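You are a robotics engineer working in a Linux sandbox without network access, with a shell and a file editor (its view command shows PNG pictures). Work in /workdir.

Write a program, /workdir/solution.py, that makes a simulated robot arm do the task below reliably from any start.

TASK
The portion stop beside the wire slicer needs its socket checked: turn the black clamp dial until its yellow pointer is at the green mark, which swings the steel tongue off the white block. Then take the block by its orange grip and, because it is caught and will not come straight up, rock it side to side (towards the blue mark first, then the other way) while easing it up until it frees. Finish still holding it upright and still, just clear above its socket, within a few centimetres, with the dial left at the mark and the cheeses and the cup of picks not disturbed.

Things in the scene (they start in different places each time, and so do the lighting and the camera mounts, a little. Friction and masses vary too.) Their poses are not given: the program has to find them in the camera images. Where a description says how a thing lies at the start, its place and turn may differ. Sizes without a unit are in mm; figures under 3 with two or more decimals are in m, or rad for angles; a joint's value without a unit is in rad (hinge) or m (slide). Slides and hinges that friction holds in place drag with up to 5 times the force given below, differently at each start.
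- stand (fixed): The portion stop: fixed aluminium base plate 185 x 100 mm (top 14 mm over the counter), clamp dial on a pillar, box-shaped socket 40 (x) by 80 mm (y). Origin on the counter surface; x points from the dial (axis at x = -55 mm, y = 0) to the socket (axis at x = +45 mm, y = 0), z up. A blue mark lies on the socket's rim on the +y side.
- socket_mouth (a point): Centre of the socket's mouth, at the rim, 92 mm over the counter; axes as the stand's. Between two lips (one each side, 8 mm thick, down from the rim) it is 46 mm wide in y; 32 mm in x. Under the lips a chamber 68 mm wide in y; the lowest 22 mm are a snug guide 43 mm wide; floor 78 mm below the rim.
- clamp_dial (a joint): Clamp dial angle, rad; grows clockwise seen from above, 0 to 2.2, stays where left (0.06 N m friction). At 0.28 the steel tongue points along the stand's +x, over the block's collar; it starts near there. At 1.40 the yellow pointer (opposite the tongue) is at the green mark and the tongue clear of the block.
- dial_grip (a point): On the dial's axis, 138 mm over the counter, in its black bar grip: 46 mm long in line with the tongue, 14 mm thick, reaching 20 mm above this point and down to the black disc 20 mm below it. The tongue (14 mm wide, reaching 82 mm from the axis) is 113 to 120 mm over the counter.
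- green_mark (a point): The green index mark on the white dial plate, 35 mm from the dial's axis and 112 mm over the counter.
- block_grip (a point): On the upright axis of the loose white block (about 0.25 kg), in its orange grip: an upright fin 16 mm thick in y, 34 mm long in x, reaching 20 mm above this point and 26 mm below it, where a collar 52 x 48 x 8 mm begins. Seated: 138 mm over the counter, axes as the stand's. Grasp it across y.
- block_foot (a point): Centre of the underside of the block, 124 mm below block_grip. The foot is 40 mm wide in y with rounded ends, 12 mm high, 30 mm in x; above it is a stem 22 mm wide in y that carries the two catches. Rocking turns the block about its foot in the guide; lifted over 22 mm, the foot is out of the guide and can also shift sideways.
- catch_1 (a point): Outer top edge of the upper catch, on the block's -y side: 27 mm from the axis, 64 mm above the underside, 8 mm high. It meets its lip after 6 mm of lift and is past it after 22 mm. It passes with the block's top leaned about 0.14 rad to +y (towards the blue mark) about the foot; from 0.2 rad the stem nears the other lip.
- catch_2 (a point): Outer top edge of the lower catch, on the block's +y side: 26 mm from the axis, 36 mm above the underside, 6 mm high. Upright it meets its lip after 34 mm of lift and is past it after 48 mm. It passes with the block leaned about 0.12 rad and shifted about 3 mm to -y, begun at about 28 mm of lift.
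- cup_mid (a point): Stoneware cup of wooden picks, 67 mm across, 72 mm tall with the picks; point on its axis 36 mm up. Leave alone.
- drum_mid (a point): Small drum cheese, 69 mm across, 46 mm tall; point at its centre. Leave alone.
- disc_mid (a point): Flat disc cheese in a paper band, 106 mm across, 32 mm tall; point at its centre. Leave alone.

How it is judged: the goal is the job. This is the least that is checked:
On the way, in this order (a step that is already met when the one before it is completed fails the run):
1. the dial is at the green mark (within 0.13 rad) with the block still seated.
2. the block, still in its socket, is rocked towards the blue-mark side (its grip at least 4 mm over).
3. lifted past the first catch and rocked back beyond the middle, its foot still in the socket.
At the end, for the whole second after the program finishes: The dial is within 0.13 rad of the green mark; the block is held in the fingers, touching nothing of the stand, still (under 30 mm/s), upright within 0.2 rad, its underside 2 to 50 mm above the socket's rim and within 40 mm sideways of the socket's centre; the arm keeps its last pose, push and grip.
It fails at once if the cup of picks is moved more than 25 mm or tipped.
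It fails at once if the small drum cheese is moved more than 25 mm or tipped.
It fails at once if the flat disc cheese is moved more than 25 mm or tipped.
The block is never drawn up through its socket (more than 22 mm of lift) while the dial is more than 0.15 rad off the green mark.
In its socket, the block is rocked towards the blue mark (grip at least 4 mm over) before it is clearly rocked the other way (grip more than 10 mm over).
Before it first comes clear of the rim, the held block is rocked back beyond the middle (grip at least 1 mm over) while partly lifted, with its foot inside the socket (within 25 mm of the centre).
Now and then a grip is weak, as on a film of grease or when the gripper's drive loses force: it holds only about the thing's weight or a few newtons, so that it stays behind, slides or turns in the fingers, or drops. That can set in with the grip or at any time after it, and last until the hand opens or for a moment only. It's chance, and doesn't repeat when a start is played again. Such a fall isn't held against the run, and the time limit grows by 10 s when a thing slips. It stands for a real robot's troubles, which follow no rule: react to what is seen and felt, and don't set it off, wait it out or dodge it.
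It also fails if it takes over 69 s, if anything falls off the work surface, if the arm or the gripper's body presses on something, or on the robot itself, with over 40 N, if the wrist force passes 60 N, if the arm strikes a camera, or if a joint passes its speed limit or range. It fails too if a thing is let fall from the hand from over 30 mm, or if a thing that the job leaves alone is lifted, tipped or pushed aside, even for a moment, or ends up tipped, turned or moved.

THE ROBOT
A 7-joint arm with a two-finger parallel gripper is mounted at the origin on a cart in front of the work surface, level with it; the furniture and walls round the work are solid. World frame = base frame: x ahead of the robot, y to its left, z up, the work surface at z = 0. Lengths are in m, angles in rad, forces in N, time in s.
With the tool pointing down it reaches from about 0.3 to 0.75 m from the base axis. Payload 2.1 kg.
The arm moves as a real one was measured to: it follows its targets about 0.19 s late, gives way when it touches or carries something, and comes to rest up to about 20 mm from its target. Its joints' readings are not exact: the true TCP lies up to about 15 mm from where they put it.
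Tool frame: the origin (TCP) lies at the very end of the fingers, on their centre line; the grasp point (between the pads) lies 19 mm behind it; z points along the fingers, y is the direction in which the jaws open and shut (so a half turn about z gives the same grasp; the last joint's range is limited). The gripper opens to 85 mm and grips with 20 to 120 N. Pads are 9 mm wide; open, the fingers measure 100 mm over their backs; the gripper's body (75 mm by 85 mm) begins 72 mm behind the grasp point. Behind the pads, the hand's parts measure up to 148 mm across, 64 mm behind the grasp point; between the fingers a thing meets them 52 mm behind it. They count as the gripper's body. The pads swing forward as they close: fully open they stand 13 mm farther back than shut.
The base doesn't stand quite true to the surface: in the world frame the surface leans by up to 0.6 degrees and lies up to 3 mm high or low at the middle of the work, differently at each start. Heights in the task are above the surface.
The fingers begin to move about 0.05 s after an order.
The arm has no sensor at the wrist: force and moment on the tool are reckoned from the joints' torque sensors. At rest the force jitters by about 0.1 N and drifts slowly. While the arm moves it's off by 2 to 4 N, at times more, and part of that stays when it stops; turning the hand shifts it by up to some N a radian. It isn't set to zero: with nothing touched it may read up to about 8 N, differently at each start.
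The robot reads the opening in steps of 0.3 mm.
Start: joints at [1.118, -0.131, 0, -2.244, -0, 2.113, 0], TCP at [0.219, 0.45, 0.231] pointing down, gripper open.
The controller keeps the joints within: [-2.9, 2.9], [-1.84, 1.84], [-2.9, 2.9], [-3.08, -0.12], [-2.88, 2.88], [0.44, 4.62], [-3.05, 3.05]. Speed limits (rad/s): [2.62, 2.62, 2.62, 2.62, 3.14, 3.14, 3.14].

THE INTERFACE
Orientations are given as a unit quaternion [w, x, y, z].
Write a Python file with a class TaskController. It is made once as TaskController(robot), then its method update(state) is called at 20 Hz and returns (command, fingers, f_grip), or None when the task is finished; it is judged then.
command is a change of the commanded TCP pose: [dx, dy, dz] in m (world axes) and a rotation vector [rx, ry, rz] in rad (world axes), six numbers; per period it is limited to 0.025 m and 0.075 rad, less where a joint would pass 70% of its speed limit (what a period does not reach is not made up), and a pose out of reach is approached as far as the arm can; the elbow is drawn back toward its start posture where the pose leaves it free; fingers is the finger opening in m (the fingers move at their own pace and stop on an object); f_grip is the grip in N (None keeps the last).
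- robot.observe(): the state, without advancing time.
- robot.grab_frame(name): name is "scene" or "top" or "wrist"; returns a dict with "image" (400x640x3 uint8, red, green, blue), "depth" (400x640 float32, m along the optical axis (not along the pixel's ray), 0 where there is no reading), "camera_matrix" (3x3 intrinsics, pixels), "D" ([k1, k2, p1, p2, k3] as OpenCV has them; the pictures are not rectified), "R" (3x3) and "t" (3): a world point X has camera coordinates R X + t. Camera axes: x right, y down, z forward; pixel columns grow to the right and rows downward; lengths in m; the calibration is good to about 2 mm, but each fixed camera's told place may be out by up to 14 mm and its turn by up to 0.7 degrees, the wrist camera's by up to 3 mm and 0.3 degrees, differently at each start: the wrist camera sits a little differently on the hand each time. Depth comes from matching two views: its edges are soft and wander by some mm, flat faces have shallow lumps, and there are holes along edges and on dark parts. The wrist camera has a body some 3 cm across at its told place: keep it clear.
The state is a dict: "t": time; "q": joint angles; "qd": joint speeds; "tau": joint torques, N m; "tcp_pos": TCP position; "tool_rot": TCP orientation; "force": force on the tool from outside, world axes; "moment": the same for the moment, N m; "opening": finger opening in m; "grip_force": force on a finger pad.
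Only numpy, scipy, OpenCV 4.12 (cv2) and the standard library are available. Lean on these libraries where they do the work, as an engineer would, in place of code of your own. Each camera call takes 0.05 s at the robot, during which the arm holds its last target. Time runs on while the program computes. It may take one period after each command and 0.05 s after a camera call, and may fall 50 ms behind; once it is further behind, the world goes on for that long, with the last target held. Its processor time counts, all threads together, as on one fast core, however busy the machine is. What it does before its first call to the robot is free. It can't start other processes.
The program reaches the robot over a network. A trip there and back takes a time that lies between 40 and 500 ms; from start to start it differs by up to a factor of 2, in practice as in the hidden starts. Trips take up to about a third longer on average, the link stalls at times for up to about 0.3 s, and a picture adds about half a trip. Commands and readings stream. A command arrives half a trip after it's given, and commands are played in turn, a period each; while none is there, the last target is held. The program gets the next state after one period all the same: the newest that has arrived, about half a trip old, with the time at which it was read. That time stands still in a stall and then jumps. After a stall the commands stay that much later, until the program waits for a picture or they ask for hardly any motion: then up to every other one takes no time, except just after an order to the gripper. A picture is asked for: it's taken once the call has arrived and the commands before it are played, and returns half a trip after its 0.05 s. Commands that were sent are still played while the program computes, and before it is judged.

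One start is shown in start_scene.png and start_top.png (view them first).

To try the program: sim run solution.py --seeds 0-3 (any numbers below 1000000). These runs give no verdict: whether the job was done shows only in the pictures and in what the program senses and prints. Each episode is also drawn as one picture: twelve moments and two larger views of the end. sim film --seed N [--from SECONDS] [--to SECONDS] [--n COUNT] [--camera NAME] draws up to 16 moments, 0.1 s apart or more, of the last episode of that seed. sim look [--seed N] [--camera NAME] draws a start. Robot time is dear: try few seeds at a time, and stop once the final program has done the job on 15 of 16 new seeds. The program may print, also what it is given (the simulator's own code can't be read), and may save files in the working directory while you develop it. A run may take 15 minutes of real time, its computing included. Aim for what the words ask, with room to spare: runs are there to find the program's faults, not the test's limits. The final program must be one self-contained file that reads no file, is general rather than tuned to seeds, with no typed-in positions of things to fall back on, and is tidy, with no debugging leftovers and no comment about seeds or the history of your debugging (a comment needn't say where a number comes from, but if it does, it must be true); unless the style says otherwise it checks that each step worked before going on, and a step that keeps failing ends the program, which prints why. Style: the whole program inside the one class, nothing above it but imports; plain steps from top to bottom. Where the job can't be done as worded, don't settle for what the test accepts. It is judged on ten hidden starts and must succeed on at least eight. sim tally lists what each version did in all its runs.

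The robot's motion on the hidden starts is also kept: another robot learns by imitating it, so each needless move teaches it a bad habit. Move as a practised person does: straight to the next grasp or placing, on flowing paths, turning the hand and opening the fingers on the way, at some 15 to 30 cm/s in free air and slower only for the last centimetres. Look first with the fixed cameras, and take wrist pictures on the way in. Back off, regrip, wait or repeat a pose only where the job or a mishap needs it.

View /workdir/start_scene.png

View /workdir/start_top.png

```bash
cd /workdir; ls -la; sim --help; sim run --help; sim film --help; sim look --help; nproc; python3 -V; python3 -c "import matplotlib; print('mpl')"
```

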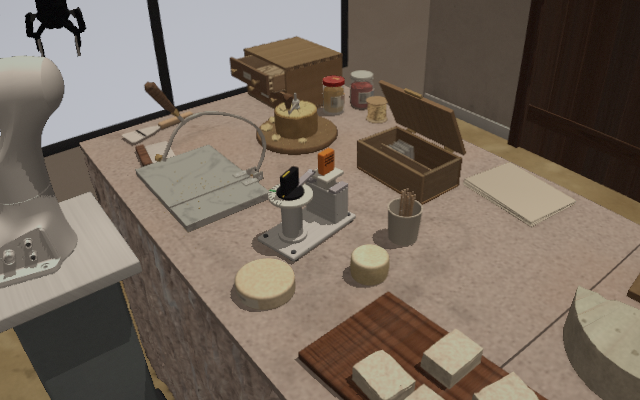

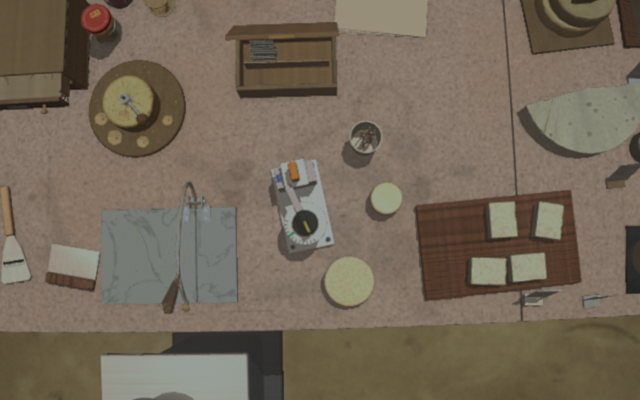

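```text
total 648
drwxr-xr-x  3 agent agent   4096 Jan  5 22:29 .
drwxr-xr-x 23 root  root    4096 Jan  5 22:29 ..
drwxr-xr-x  2 agent agent   4096 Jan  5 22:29 pics
-rw-r--r--  1 agent agent 342306 Jan  1  1970 start_scene.png
-rw-r--r--  1 agent agent 304946 Jan  1  1970 start_top.png
usage: sim [-h] {run,look,film,tally} ...

positional arguments:
  {run,look,film,tally}

options:
  -h, --help            show this help message and exit
usage: sim run [-h] [--seeds SEEDS] [--film] program

positional arguments:
  program

options:
  -h, --help     show this help message and exit
  --seeds SEEDS
  --film
usage: sim film [-h] [--seed SEED] [--from START] [--to STOP] [--n N]
                [--camera CAMERA]

options:
  -h, --help       show this help message and exit
  --seed SEED
  --from START
  --to STOP
  --n N
  --camera CAMERA
usage: sim look [-h] [--seed SEED] [--camera CAMERA]

options:
  -h, --help       show this help message and exit
  --seed SEED
  --camera CAMERA
4
Python 3.13.15
Traceback (most recent call last):
  File "<string>", line 1, in <module>
    import matplotlib; print('mpl')
    ^^^^^^^^^^^^^^^^^
ModuleNotFoundError: No module named 'matplotlib'
```

```bash
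cd /workdir; mkdir -p dev; cat > dev/cap.py <<'E'
import numpy as np, pickle, time, os
class TaskController:
    def __init__(s, robot):
        s.r=robot
    def update(s, st):
        d={n:s.r.grab_frame(n) for n in ("scene","top","wrist")}
        d['st']=st
        k=len([f for f in os.listdir('/workdir/dev') if f.startswith('cap_')])
        pickle.dump(d,open(f'/workdir/dev/cap_{k}_{int(abs(d["top"]["t"][0])*1e6)}.pkl','wb'))
        print(st, s.r.observe()['t'])
        for n in ("scene","top","wrist"):
            f=d[n]; print(n,f['camera_matrix'],f['D'],f['R'],-f['R'].T@f['t'], f.keys())
        return None
E
sim run dev/cap.py --seeds 0-3; ls dev pics
```

```text
seed 0: ran (1.84 s)
  peaks (forces smoothed over 0.04 s; joint_speed as a share of its limit): {'wrist_N': 0.03, 'joint_speed': 0.0}
  printed:
    {'t': 0.0, 'q': array([ 1.11799741e+00, -1.23903924e-01,  4.42345606e-06, -2.24296166e+00,
           -1.95870667e-05,  2.11260694e+00,  4.50131848e-06]), 'qd': array([-0.00372823, -0.00182773, -0.00290738, -0.00013003,  0.00197654,
            0.00589462,  0.00096952]), 'tau': array([  0.52223524, -30.42351703,   0.40148793,  24.58891888,
             0.97293645,   1.87250258,  -0.29410817]), 'tcp_pos': array([0.21857073, 0.4492564 , 0.22805164]), 'tool_rot': array([ 0.00171789,  0.84777949,  0.53033908, -0.00272985]), 'force': array([ 2.62909227,  3.57842467, -5.89978946]), 'moment': array([ 0.42791485, -0.69213658, -0.23050719]), 'grip_force': 0.0, 'opening': 0.085446} 0.5
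    scene [[533.69754703   0.         328.33723047]
     [  0.         533.69754703 198.69218549]
     [  0.           0.           1.        ]] [-0.14582747  0.          0.          0.          0.        ] [[ 0.78870911 -0.61363528 -0.03727847]
     [-0.35534809 -0.40556936 -0.84216461]
     [ 0.50166292  0.67746973 -0.53793037]] [-0.02796237 -1.00466958  0.625165  ] dict_keys(['image', 'depth', 'camera_matrix', 'D', 'R', 't'])
    top [[670.90913808   0.         321.94947174]
     [  0.         670.90913808 199.1476113 ]
     [  0.           0.           1.        ]] [-0.17972475  0.          0.          0.          0.        ] [[-0.00302177 -0.9999857  -0.0044125 ]
     [-0.9952401   0.00343718 -0.09739263]
     [ 0.09740641  0.0040972  -0.99523626]] [ 0.35108475 -0.33164587  1.41947691] dict_keys(['image', 'depth', 'camera_matrix', 'D', 'R', 't'])
    wrist [[354.23295082   0.         324.03239311]
     [  0.         354.23295082 198.02727351]
     [  0.           0.           1.        ]] [-0.05959767  0.          0.          0.          0.        ] [[-0.89887804  0.43819744 -0.00112964]
     [ 0.4208433   0.86399193  0.27642152]
     [ 0.12210321  0.24799383 -0.96103583]] [0.16677427 0.38650905 0.40049196] dict_keys(['image', 'depth', 'camera_matrix', 'D', 'R', 't'])
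seed 1: ran (1.68 s)
  peaks (forces smoothed over 0.04 s; joint_speed as a share of its limit): {'wrist_N': 0.03, 'joint_speed': 0.0}
  printed:
    {'t': 0.0, 'q': array([ 1.11800060e+00, -1.23873573e-01,  6.11975115e-07, -2.24295994e+00,
           -2.03091034e-05,  2.11261364e+00, -1.14670867e-06]), 'qd': array([-0.00310227, -0.0003943 ,  0.00381175,  0.00327797,  0.00205976,
            0.00301838,  0.00147727]), 'tau': array([  1.06191875, -28.17371557,   0.99757511,  25.61490731,
             0.699505  ,   3.34651491,  -0.32193365]), 'tcp_pos': array([0.2185709 , 0.44925582, 0.22803784]), 'tool_rot': array([ 0.00172376,  0.84777802,  0.53034136, -0.00273912]), 'force': array([ 0.12546656, -4.46285094, -1.54970925]), 'moment': array([-0.21741882,  0.07592428, -0.25483647]), 'grip_force': 0.0, 'opening': 0.085446} 0.3583
    scene [[533.69754703   0.         328.33723047]
     [  0.         533.69754703 198.69218549]
     [  0.           0.           1.        ]] [-0.14582747  0.          0.          0.          0.        ] [[ 0.79244112 -0.60986216 -0.01025734]
     [-0.33771357 -0.42468945 -0.8399931 ]
     [ 0.50792383  0.66910912 -0.54250011]] [-0.00328008 -0.98011742  0.62520948] dict_keys(['image', 'depth', 'camera_matrix', 'D', 'R', 't'])
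    top [[670.90913808   0.         321.94947174]
     [  0.         670.90913808 199.1476113 ]
     [  0.           0.           1.        ]] [-0.17972475  0.          0.          0.          0.        ] [[-1.89770773e-02 -9.99819727e-01  6.20367253e-04]
     [-9.97671637e-01  1.88956451e-02 -6.55306027e-02]
     [ 6.55070671e-02 -1.86250213e-03 -9.97850367e-01]] [ 0.35236394 -0.3306461   1.40671839] dict_keys(['image', 'depth', 'camera_matrix', 'D', 'R', 't'])
    wrist [[354.23295082   0.         324.03239311]
     [  0.         354.23295082 198.02727351]
     [  0.           0.           1.        ]] [-0.05959767  0.          0.          0.          0.        ] [[-0.89887848  0.43819654 -0.00113103]
     [ 0.42084506  0.86399855  0.27639815]
     [ 0.12209392  0.24797236 -0.96104255]] [0.16677441 0.38651248 0.40047744] dict_keys(['image', 'depth', 'camera_matrix', 'D', 'R', 't'])
seed 2: ran (1.79 s)
  peaks (forces smoothed over 0.04 s; joint_speed as a share of its limit): {'wrist_N': 0.03, 'joint_speed': 0.0}
  printed:
    {'t': 0.0, 'q': array([ 1.11800416e+00, -1.23907870e-01,  2.12964766e-06, -2.24296301e+00,
           -2.15085908e-05,  2.11261695e+00,  7.97351646e-07]), 'qd': array([ 0.00227209,  0.00116098,  0.00228608, -0.00304157,  0.00173966,
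            0.00096048,  0.00073832]), 'tau': array([ 7.85715128e-02, -3.03641809e+01,  2.71908919e-02,  2.61714750e+01,
            3.12072351e-01,  3.00116694e+00, -1.64946180e-01]), 'tcp_pos': array([0.2185703 , 0.44925976, 0.22805386]), 'tool_rot': array([ 0.00171512,  0.84777707,  0.53034298, -0.00272414]), 'force': array([-0.20975469, -0.83615808, -5.34285472]), 'moment': array([ 0.24692676,  0.35023428, -0.06605687]), 'grip_force': 0.0, 'opening': 0.085446} 0.4583
    scene [[533.69754703   0.         328.33723047]
     [  0.         533.69754703 198.69218549]
     [  0.           0.           1.        ]] [-0.14582747  0.          0.          0.          0.        ] [[ 0.79632237 -0.60486418 -0.00316241]
     [-0.32881085 -0.42848954 -0.84159381]
     [ 0.50769489  0.67121981 -0.54010172]] [-0.03639917 -0.9993608   0.62071544] dict_keys(['image', 'depth', 'camera_matrix', 'D', 'R', 't'])
    top [[670.90913808   0.         321.94947174]
     [  0.         670.90913808 199.1476113 ]
     [  0.           0.           1.        ]] [-0.17972475  0.          0.          0.          0.        ] [[-0.03056942 -0.99942299 -0.01480534]
     [-0.99449785  0.03189695 -0.09978285]
     [ 0.10019751  0.01167357 -0.99489908]] [ 0.33146705 -0.35278004  1.4428052 ] dict_keys(['image', 'depth', 'camera_matrix', 'D', 'R', 't'])
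    wrist [[354.23295082   0.         324.03239311]
     [  0.         354.23295082 198.02727351]
     [  0.           0.           1.        ]] [-0.05959767  0.          0.          0.          0.        ] [[-0.89887797  0.43819759 -0.00112927]
     [ 0.42084285  0.86399044  0.27642687]
     [ 0.12210527  0.24799878 -0.96103429]] [0.16676763 0.3865053  0.40048503] dict_keys(['image', 'depth', 'camera_matrix', 'D', 'R', 't'])
seed 3: ran (1.88 s)
  peaks (forces smoothed over 0.04 s; joint_speed as a share of its limit): {'wrist_N': 0.06, 'joint_speed': 0.0}
  printed:
    {'t': 0.0, 'q': array([ 1.11800154e+00, -1.23908719e-01, -3.17536840e-06, -2.24296412e+00,
           -1.36420940e-05,  2.11261236e+00,  1.57953606e-06]), 'qd': array([ 0.00034011,  0.00204063, -0.00068488, -0.00202298, -0.00014064,
           -0.00150509,  0.00029281]), 'tau': array([  1.00732872, -27.00707984,   0.90811133,  22.33555746,
             0.837159  ,   2.08004795,  -0.10476274]), 'tcp_pos': array([0.21857152, 0.44925721, 0.22805338]), 'tool_rot': array([ 0.00171327,  0.84778045,  0.53033757, -0.00272817]), 'force': array([2.00870306, 0.69088298, 1.55281084]), 'moment': array([ 0.09185477, -0.17023992, -0.05141392]), 'grip_force': 0.0, 'opening': 0.085446} 0.5333
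    scene [[533.69754703   0.         328.33723047]
     [  0.         533.69754703 198.69218549]
     [  0.           0.           1.        ]] [-0.14582747  0.          0.          0.          0.        ] [[ 0.81623391 -0.57684751  0.0317671 ]
     [-0.28681702 -0.45234816 -0.84446263]
     [ 0.50149596  0.68016769 -0.53467159]] [-0.0293626  -0.98335495  0.62249453] dict_keys(['image', 'depth', 'camera_matrix', 'D', 'R', 't'])
    top [[670.90913808   0.         321.94947174]
     [  0.         670.90913808 199.1476113 ]
     [  0.           0.           1.        ]] [-0.17972475  0.          0.          0.          0.        ] [[-1.21651698e-02 -9.99923800e-01 -2.09831088e-03]
     [-9.95770369e-01  1.23057027e-02 -9.10491136e-02]
     [ 9.10679968e-02  9.81807875e-04 -9.95844193e-01]] [ 0.3340788  -0.34682635  1.43330271] dict_keys(['image', 'depth', 'camera_matrix', 'D', 'R', 't'])
    wrist [[354.23295082   0.         324.03239311]
     [  0.         354.23295082 198.02727351]
     [  0.           0.           1.        ]] [-0.05959767  0.          0.          0.          0.        ] [[-0.89887671  0.43820018 -0.00112848]
     [ 0.42084568  0.86398942  0.27642576]
     [ 0.12210481  0.24799776 -0.96103461]] [0.16677289 0.38650687 0.40049133] dict_keys(['image', 'depth', 'camera_matrix', 'D', 'R', 't'])
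4 run
dev:
cap.py
cap_0_324772.pkl
cap_1_321082.pkl
cap_2_339728.pkl
cap_3_324316.pkl

pics:
```

```bash
cd /workdir; ls -la . dev pics; cat > dev/v.py <<'E'
import pickle,glob,cv2,numpy as np
fs=sorted(glob.glob('dev/cap_*.pkl'))
rows=[];z=[]
def cloud(f):
    v,u=np.mgrid[:400,:640]
    n=cv2.undistortPoints(np.stack([u,v],-1).reshape(-1,1,2).astype(np.float32),f['camera_matrix'],f['D']).reshape(400,640,2)
    P=np.dstack([n,np.ones((400,640))])*f['depth'][...,None]
    return (P-f['t'])@f['R']
for p in fs:
    d=pickle.load(open(p,'rb'))
    rows.append(np.hstack([d['scene']['image'],d['top']['image']]))
    r=[]
    for n in ('scene','top'):
        f=d[n];P=cloud(f);hsv=cv2.cvtColor(f['image'],cv2.COLOR_RGB2HSV)
        m=(hsv[...,0]>5)&(hsv[...,0]<18)&(hsv[...,1]>190)&(hsv[...,2]>90)&(P[...,2]>.1)&(P[...,2]<.18)&(f['depth']>0)
        k,l,s,c=cv2.connectedComponentsWithStats(m.astype(np.uint8));i=1+s[1:,4].argmax()
        print(p,n,s[i],np.median(P[l==i],0),np.median(hsv[l==i],0))
        u,v=c[i].astype(int);v+=30
        sl=np.s_[v-60:v+60,u-70:u+50]
        r.append(cv2.resize(f['image'][sl],None,fx=3,fy=3,interpolation=cv2.INTER_CUBIC))
        h=cv2.applyColorMap(np.clip(P[sl][...,2]/.17*255,0,255).astype(np.uint8),cv2.COLORMAP_TURBO)[...,::-1].copy();h[f['depth'][sl]==0]=0
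        r.append(cv2.resize(h,None,fx=3,fy=3,interpolation=0))
    z.append(np.hstack(r))
cv2.imwrite('dev/a.png',np.vstack(rows)[...,::-1]);cv2.imwrite('dev/b.png',np.vstack(z)[...,::-1])
E
python3 dev/v.py
```

View /workdir/dev/a.png

View /workdir/dev/b.png

```text
.:
total 652
drwxr-xr-x  4 agent agent   4096 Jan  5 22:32 .
drwxr-xr-x 23 root  root    4096 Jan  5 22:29 ..
drwxr-xr-x  2 agent agent   4096 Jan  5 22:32 dev
drwxr-xr-x  2 agent agent   4096 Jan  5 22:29 pics
-rw-r--r--  1 agent agent 342306 Jan  1  1970 start_scene.png
-rw-r--r--  1 agent agent 304946 Jan  1  1970 start_top.png

dev:
total 21036
drwxr-xr-x 2 agent agent    4096 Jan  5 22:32 .
drwxr-xr-x 4 agent agent    4096 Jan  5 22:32 ..
-rw-r--r-- 1 agent agent     575 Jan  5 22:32 cap.py
-rw-r--r-- 1 agent agent 5378168 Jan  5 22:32 cap_0_324772.pkl
-rw-r--r-- 1 agent agent 5378168 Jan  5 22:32 cap_1_321082.pkl
-rw-r--r-- 1 agent agent 5378168 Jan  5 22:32 cap_2_339728.pkl
-rw-r--r-- 1 agent agent 5378168 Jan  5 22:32 cap_3_324316.pkl

pics:
total 8
drwxr-xr-x 2 agent agent 4096 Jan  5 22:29 .
drwxr-xr-x 4 agent agent 4096 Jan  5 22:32 ..
dev/cap_0_324772.pkl scene [316 149  14  27 226] [ 0.52031271 -0.27189979  0.13401667] [ 11. 203. 133.]
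dev/cap_0_324772.pkl top [273 152   9  16  81] [ 0.51096314 -0.24757956  0.14241114] [ 13. 201. 173.]
dev/cap_1_321082.pkl scene [332 151  18  24 297] [ 0.51089528 -0.31436339  0.13255601] [ 11. 202. 130.]
dev/cap_1_321082.pkl top [305 156  10  17 105] [ 0.53107129 -0.31554959  0.14923896] [ 14. 202. 176.]
dev/cap_2_339728.pkl scene [350 159  18  26 258] [ 0.53178368 -0.31423968  0.12796932] [ 11. 204. 105.]
dev/cap_2_339728.pkl top [306 148   7  14  78] [ 0.54053121 -0.32156145  0.14187267] [ 12. 196. 191.]
Traceback (most recent call last):
  File "/workdir/dev/v.py", line 16, in <module>
    k,l,s,c=cv2.connectedComponentsWithStats(m.astype(np.uint8));i=1+s[1:,4].argmax()
                                                                     ~~~~~~~~~~~~~~^^
ValueError: attempt to get argmax of an empty sequence
```

```text
The path /workdir/dev/a.png does not exist. Please provide a valid path.
```

```text
The path /workdir/dev/b.png does not exist. Please provide a valid path.
```

```bash
cd /workdir; sed -i 's/hsv\[...,1\]>190/hsv[...,1]>175/; s/hsv\[...,2\]>90/hsv[...,2]>60/' dev/v.py; python3 dev/v.py
```

View /workdir/dev/a.png

View /workdir/dev/b.png

```text
dev/cap_0_324772.pkl scene [316 149  14  27 255] [ 0.52192372 -0.27175119  0.13408919] [ 11. 203. 132.]
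dev/cap_0_324772.pkl top [273 152   9  17  93] [ 0.50928889 -0.2477311   0.14054675] [ 13. 200. 173.]
dev/cap_1_321082.pkl scene [332 151  18  24 340] [ 0.51140124 -0.31436121  0.13424799] [ 11. 202. 130.]
dev/cap_1_321082.pkl top [305 155  10  18 115] [ 0.53112006 -0.31536195  0.14923896] [ 13. 202. 176.]
dev/cap_2_339728.pkl scene [350 159  18  26 303] [ 0.53269484 -0.31476828  0.13126699] [ 11. 203. 103.]
dev/cap_2_339728.pkl top [306 148   7  15  91] [ 0.5380934  -0.32148817  0.14177065] [ 12. 196. 191.]
dev/cap_3_324316.pkl scene [360 144  16  11 105] [ 0.59976675 -0.2998385   0.13584794] [ 11. 179. 117.]
dev/cap_3_324316.pkl top [296 120  11  20 129] [ 0.61059396 -0.28678838  0.15170352] [ 12. 201. 195.]
```

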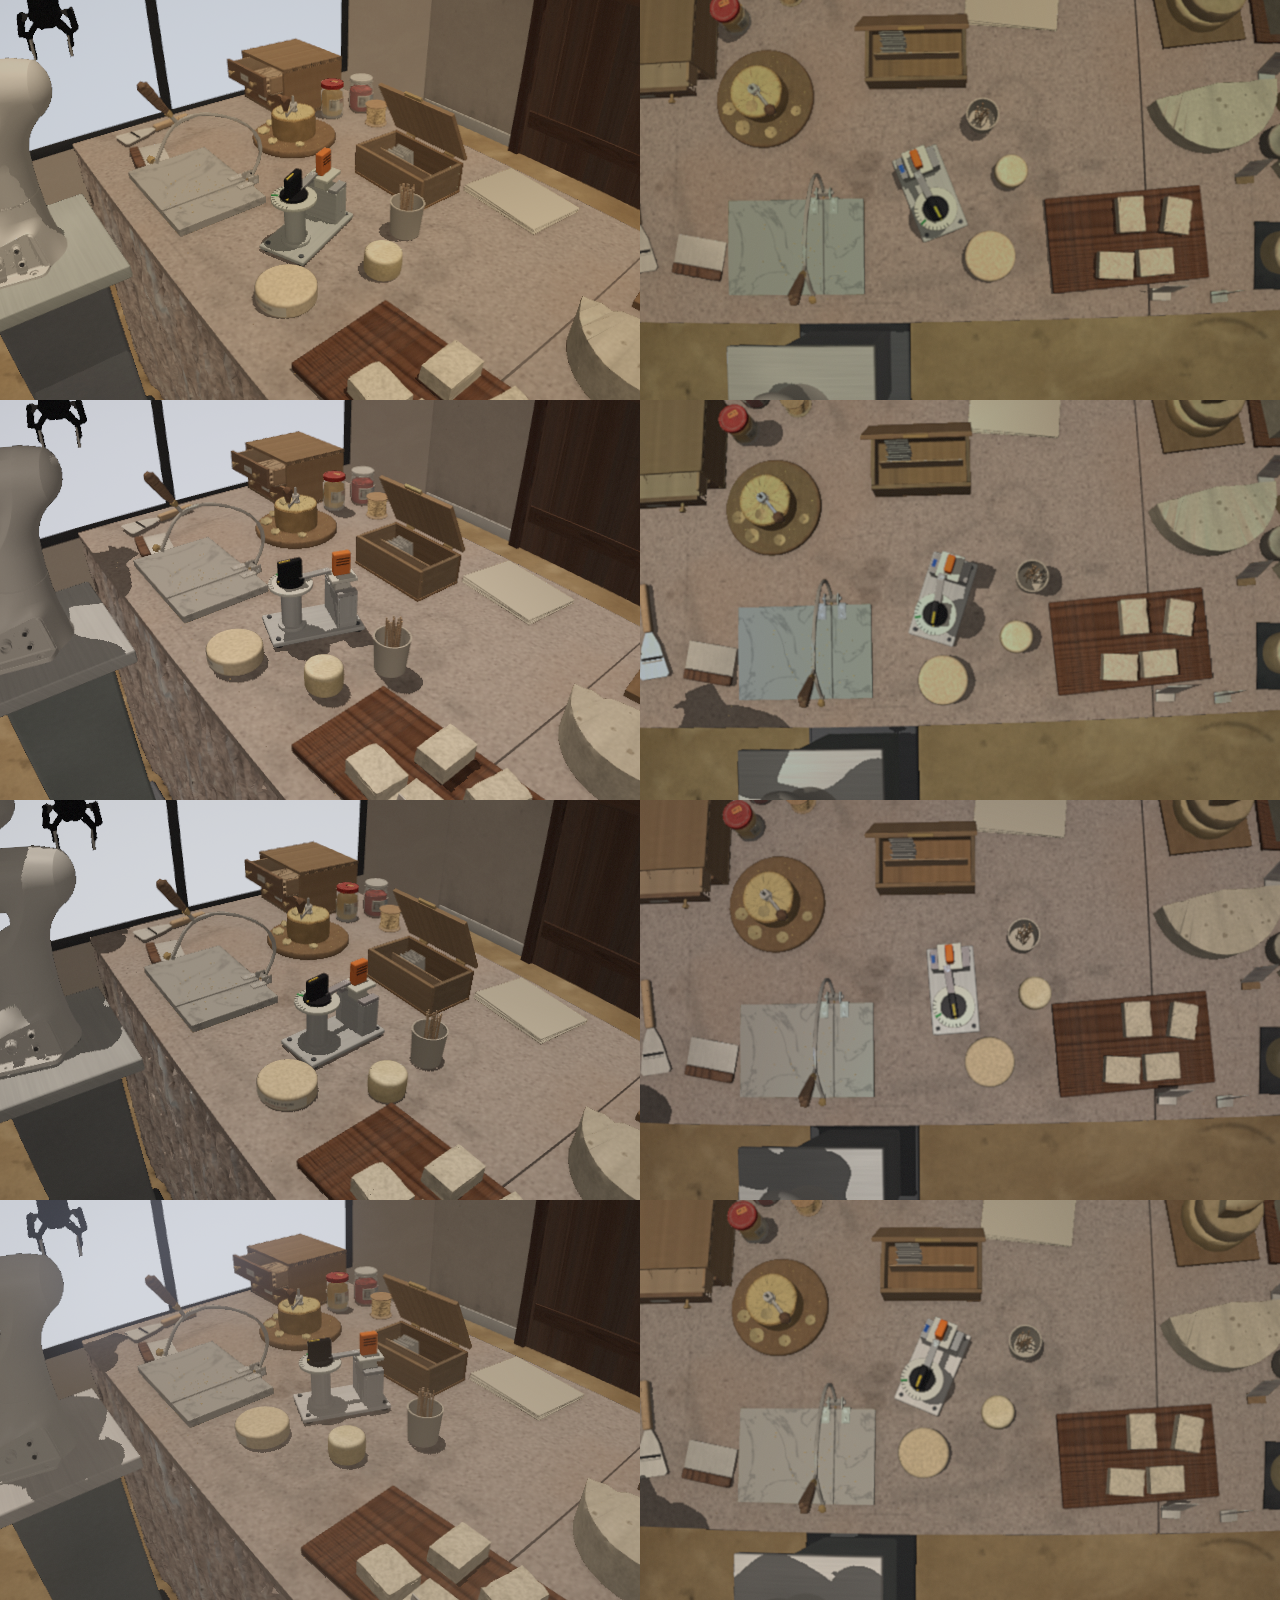

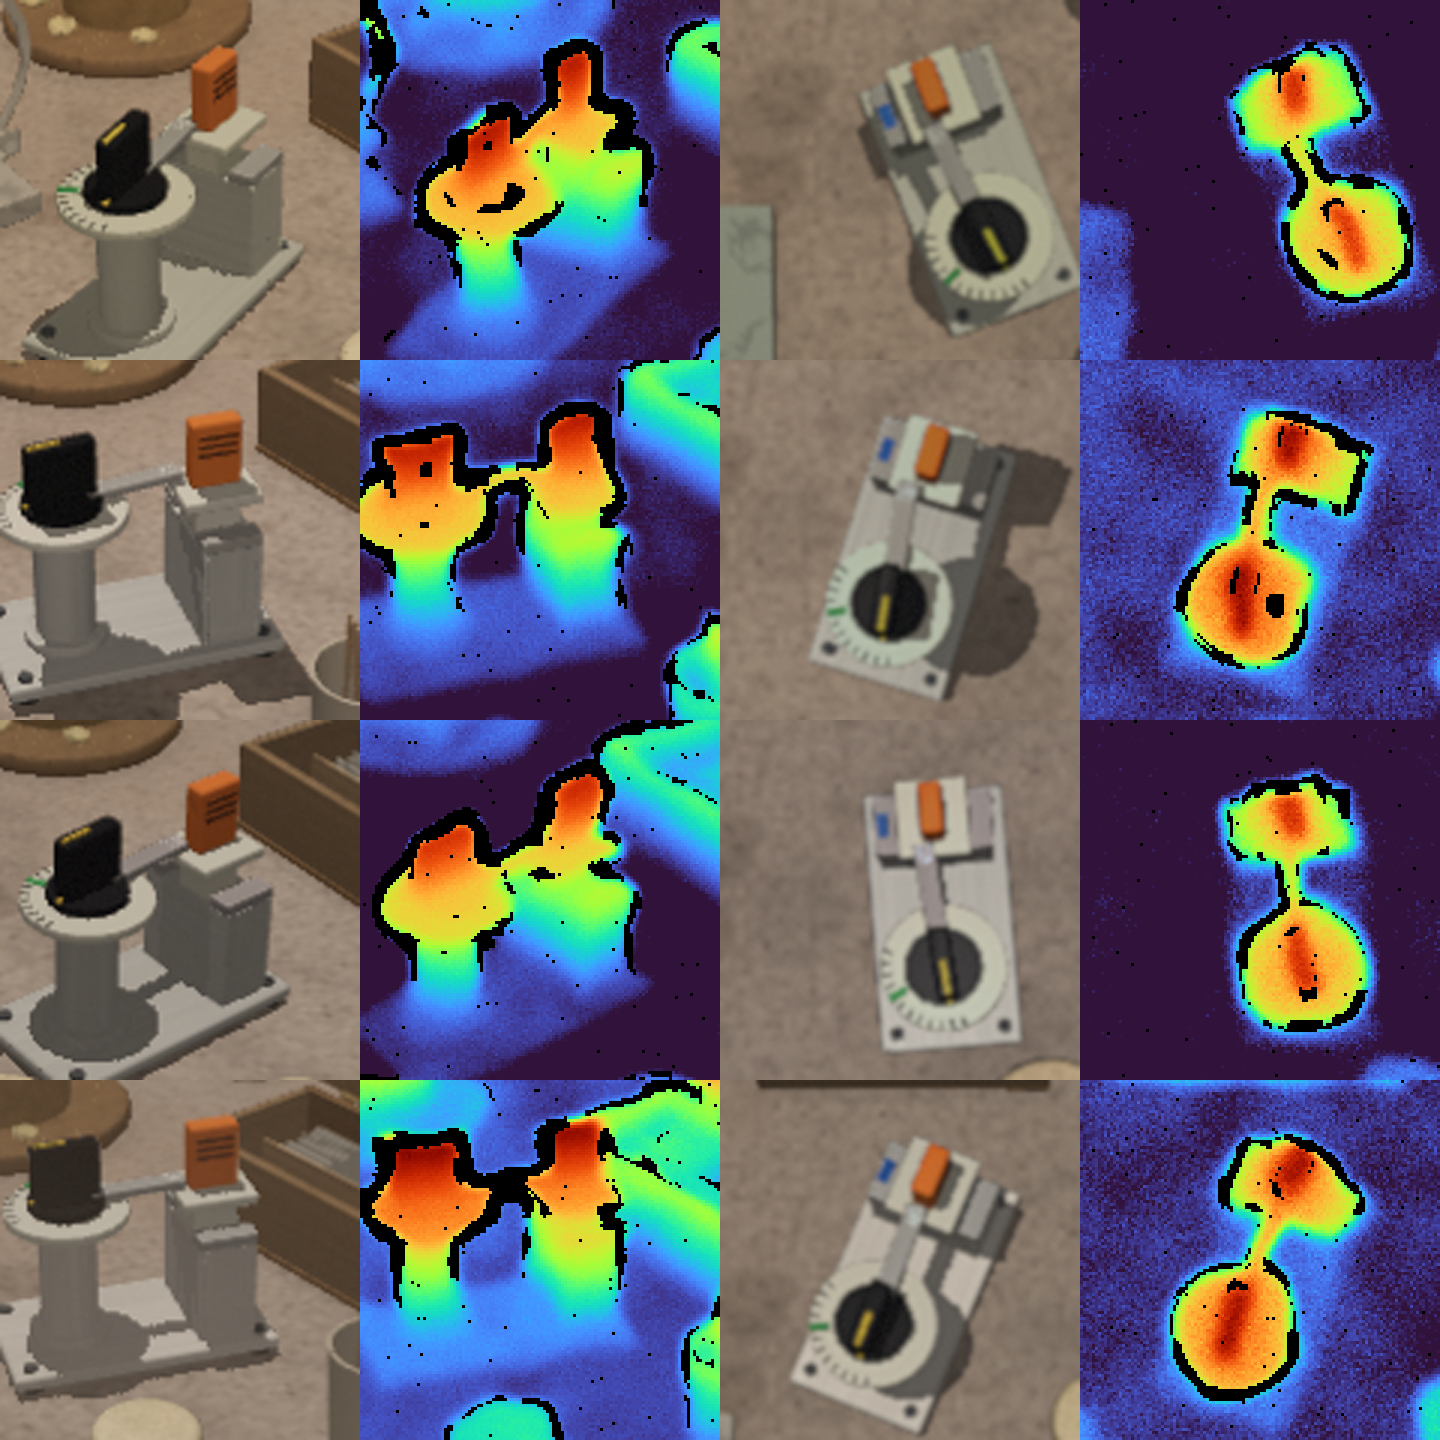

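```bash
cd /workdir; cat > dev/ex1.py <<'E'
import numpy as np, pickle, cv2, os
from scipy.spatial.transform import Rotation as Rot
def cloud(f):
    v,u=np.mgrid[:400,:640]
    n=cv2.undistortPoints(np.stack([u,v],-1).reshape(-1,1,2).astype(np.float32),f['camera_matrix'],f['D']).reshape(400,640,2)
    P=np.dstack([n,np.ones((400,640))])*f['depth'][...,None]
    return (P-f['t'])@f['R']
def down(yaw,lean=0): return Rot.from_euler('ZX',[yaw,np.pi-lean])
class TaskController:
    def __init__(s, robot):
        s.r=robot; s.g=s.run(); s.log=[]; s.fr=[]
    def update(s, st):
        s.st=st
        c=next(s.g,None)
        s.log.append((st,s.p.copy(),s.R.as_quat()))
        if c is None:
            k=len([f for f in os.listdir('/workdir/dev') if f.startswith('ex1_')])
            pickle.dump((s.log,s.fr),open(f'/workdir/dev/ex1_{k}.pkl','wb'))
        return c
    def pic(s,n):
        f=s.r.grab_frame(n); s.fr.append((n,f,s.r.observe(),len(s.log))); return f
    def move(s,p,R,T):
        p0,R0=s.p.copy(),s.R; rv=(R*R0.inv()).as_rotvec(); n=int(T*20)
        for i in range(1,n+1):
            u=i/n;u=u*u*(3-2*u)
            pn=p0+(p-p0)*u;Rn=Rot.from_rotvec(rv*u)*R0
            c=np.r_[pn-s.p,(Rn*s.R.inv()).as_rotvec()];s.p,s.R=pn,Rn
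            yield c,s.o,None
    def wait(s,T): yield from s.move(s.p,s.R,T)
    def run(s):
        s.p=s.st['tcp_pos'].copy();s.R=Rot.from_quat(s.st['tool_rot'],scalar_first=True);s.o=.045
        f=s.pic('top');P=cloud(f);hsv=cv2.cvtColor(f['image'],cv2.COLOR_RGB2HSV)
        hi=(P[...,2]>.1)&(P[...,2]<.18)&(f['depth']>0)
        m=(hsv[...,0]>5)&(hsv[...,0]<18)&(hsv[...,1]>175)&(hsv[...,2]>90)&hi
        k,l,st,c=cv2.connectedComponentsWithStats(m.astype(np.uint8));i=1+st[1:,4].argmax()
        b=np.median(P[l==i],0)
        d=np.median(P[hi&(hsv[...,2]<65)&(np.linalg.norm(P-b,axis=2)<.14)],0)
        yaw=np.arctan2(*(b-d)[1::-1]);print(b,d,yaw)
        ex=np.array([np.cos(yaw),np.sin(yaw),0]);ey=np.array([-ex[1],ex[0],0]);ez=np.array([0,0,1.])
        h=np.r_[d[:2],.235]
        yield from s.move(h,down(yaw),3.5)
        s.pic('wrist')
        yield from s.wait(1)
        s.pic('wrist')
        h=h-.04*ez
        yield from s.move(h,down(yaw),.8)
        yield from s.wait(1)
        s.pic('wrist')
        yield from s.move(h,down(yaw-1.12),1.5)
        yield from s.wait(1)
        s.pic('wrist')
        h=h+.1*ex
        yield from s.move(h,down(yaw),1.5)
        yield from s.wait(1)
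        s.pic('wrist')
        for dy,dz,le in [(.015,0,.14),(.015,.028,.14),(-.015,.028,-.12),(-.015,.05,-.12),(0,.055,0),(0,.09,0),(0,.087,0),(0,.084,0),(0.003,.084,0),(0.006,.084,0)]:
            yield from s.move(h+dy*ey+dz*ez,down(yaw,le),.8)
            yield from s.wait(.8)
        s.o=0.014
        yield from s.wait(.8)
        s.pic('wrist')
E
sim run dev/ex1.py --seeds 0-1; ls pics dev
cat > dev/plot.py <<'E'
import numpy as np,cv2
def plot(panels,fn,W=1500,H=220):
    out=[]
    cols=[(0,0,220),(0,150,0),(220,0,0),(0,0,0),(200,0,200),(0,160,200)]
    for title,t,Y in panels:
        Y=np.array(Y,float).reshape(len(t),-1);im=np.full((H,W,3),255,np.uint8)
        lo,hi=np.nanmin(Y),np.nanmax(Y);hi+=1e-9
        X=lambda a:(60+(np.array(a)-t[0])/(t[-1]-t[0])*(W-70)).astype(int)
        Z=lambda a:(H-18-(np.array(a)-lo)/(hi-lo)*(H-34)).astype(int)
        for a in np.arange(np.ceil(t[0]),t[-1]):
            cv2.line(im,(int(X(a)),0),(int(X(a)),H),(225,)*3);cv2.putText(im,'%d'%a,(int(X(a)),H-3),0,.4,(0,0,0))
        st=10**np.floor(np.log10((hi-lo)/2));st*= 5 if (hi-lo)/st>16 else 2 if (hi-lo)/st>8 else 1
        for a in np.arange(np.ceil(lo/st),hi/st)*st:
            cv2.line(im,(55,int(Z(a))),(W,int(Z(a))),(215,)*3);cv2.putText(im,'%.3g'%a,(2,int(Z(a))+4),0,.4,(0,0,0))
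        for j in range(Y.shape[1]): cv2.polylines(im,[np.c_[X(t),Z(Y[:,j])].astype(np.int32)],False,cols[j%6],1,cv2.LINE_AA)
        cv2.putText(im,title,(70,12),0,.5,(0,0,0));out.append(im)
    cv2.imwrite(fn,np.vstack(out))
E
cat > dev/v2.py <<'E'
import pickle,numpy as np,cv2,sys
sys.path.insert(0,'dev');from plot import plot
from scipy.spatial.transform import Rotation as Rot
pan=[];rows=[]
for k in (0,1):
    log,fr=pickle.load(open(f'dev/ex1_{k}.pkl','rb'))
    t=np.array([l[0]['t'] for l in log]);p=np.array([l[0]['tcp_pos'] for l in log]);c=np.array([l[1] for l in log])
    R=Rot.from_quat([l[0]['tool_rot'] for l in log],scalar_first=True);C=Rot.from_quat([l[2] for l in log])
    pan+=[('err mm',t,np.clip((p-c)*1e3,-20,20)),('rot err',t,np.clip((R*C.inv()).as_rotvec(),-.08,.08)),('F',t,[l[0]['force'] for l in log])]
    print([(n,round(s['t'],2),round(t[i],2),round(t[i+1],2)) for n,f,s,i in fr[:-1]])
    for n,f,s,i in fr[1:]:
        Rt=Rot.from_quat(s['tool_rot'],scalar_first=True); print(Rt.inv().apply(-f['R'].T@f['t']-s['tcp_pos']),(Rt.inv()*Rot.from_matrix(f['R'].T)).as_rotvec())
    rows.append(np.vstack([fr[i][1]['image'] for i in (1,3,4,5)]))
plot(pan,'dev/a.png');cv2.imwrite('dev/b.png',np.hstack(rows)[...,::-1])
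E
python3 dev/v2.py
```

View /workdir/dev/a.png

View /workdir/dev/b.png

```text
seed 0: ran (30.77 s, 0.06 s of it while the program computed)
  peaks (forces smoothed over 0.04 s; joint_speed as a share of its limit): {'wrist_N': 1.04, 'joint_speed': 0.35}
  printed:
    [ 0.61140134 -0.28675202  0.15151429] [ 0.51517242 -0.25050401  0.13341275] -0.36024736731485135
seed 1: ran (30.36 s, 0.06 s of it while the program computed)
  peaks (forces smoothed over 0.04 s; joint_speed as a share of its limit): {'wrist_N': 0.81, 'joint_speed': 0.35}
  printed:
    [ 0.51119655 -0.24708871  0.14262974] [ 0.42167643 -0.28128683  0.11448547] 0.3649075260298913
seed 0 drawn, picture: /workdir/pics/film_6_0.png
seed 1 drawn, picture: /workdir/pics/film_6_1.png
2 run
dev:
a.png
b.png
cap.py
cap_0_324772.pkl
cap_1_321082.pkl
cap_2_339728.pkl
cap_3_324316.pkl
ex1.py
ex1_0.pkl
ex1_1.pkl
v.py

pics:
film_6_0.png
film_6_1.png
[('top', 0.14, np.float64(0.0), np.float64(0.25)), ('wrist', 3.88, np.float64(3.7), np.float64(3.93)), ('wrist', 5.08, np.float64(4.88), np.float64(5.12)), ('wrist', 7.06, np.float64(6.88), np.float64(7.11)), ('wrist', 9.74, np.float64(9.56), np.float64(9.79)), ('wrist', 12.43, np.float64(12.24), np.float64(12.48))]
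[-0.08452111 -0.02135212 -0.17276815] [-0.22331214  0.22665144 -1.56566423]
[-0.08026654 -0.01912526 -0.1719682 ] [-0.22647613  0.22322311 -1.5584258 ]
[-0.08021097 -0.01912792 -0.17197713] [-0.226336    0.22334474 -1.55846697]
[-0.08019673 -0.01911346 -0.17191896] [-0.22626882  0.22408999 -1.55852521]
[-0.0801928  -0.01913259 -0.17192731] [-0.22583269  0.22390033 -1.55832182]
[-0.08019568 -0.01912301 -0.17192786] [-0.22580844  0.22393265 -1.55842142]
[('top', 0.1, np.float64(0.0), np.float64(0.21)), ('wrist', 3.79, np.float64(3.66), np.float64(3.84)), ('wrist', 4.92, np.float64(4.79), np.float64(4.97)), ('wrist', 6.84, np.float64(6.72), np.float64(6.89)), ('wrist', 9.47, np.float64(9.34), np.float64(9.52)), ('wrist', 12.1, np.float64(11.98), np.float64(12.15))]
[-0.08046846 -0.0236374  -0.17218429] [-0.22668843  0.22721717 -1.56285704]
[-0.08020053 -0.0191194  -0.17194173] [-0.22600067  0.22395876 -1.55843098]
[-0.0801904  -0.01912517 -0.17188943] [-0.22572671  0.22382624 -1.55842244]
[-0.08019448 -0.0191152  -0.17191955] [-0.22582053  0.22392288 -1.55851944]
[-0.08024004 -0.01908809 -0.17192591] [-0.22584307  0.22389649 -1.55830777]
[-0.08019613 -0.01912597 -0.17192193] [-0.22581617  0.22391983 -1.55842279]
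```

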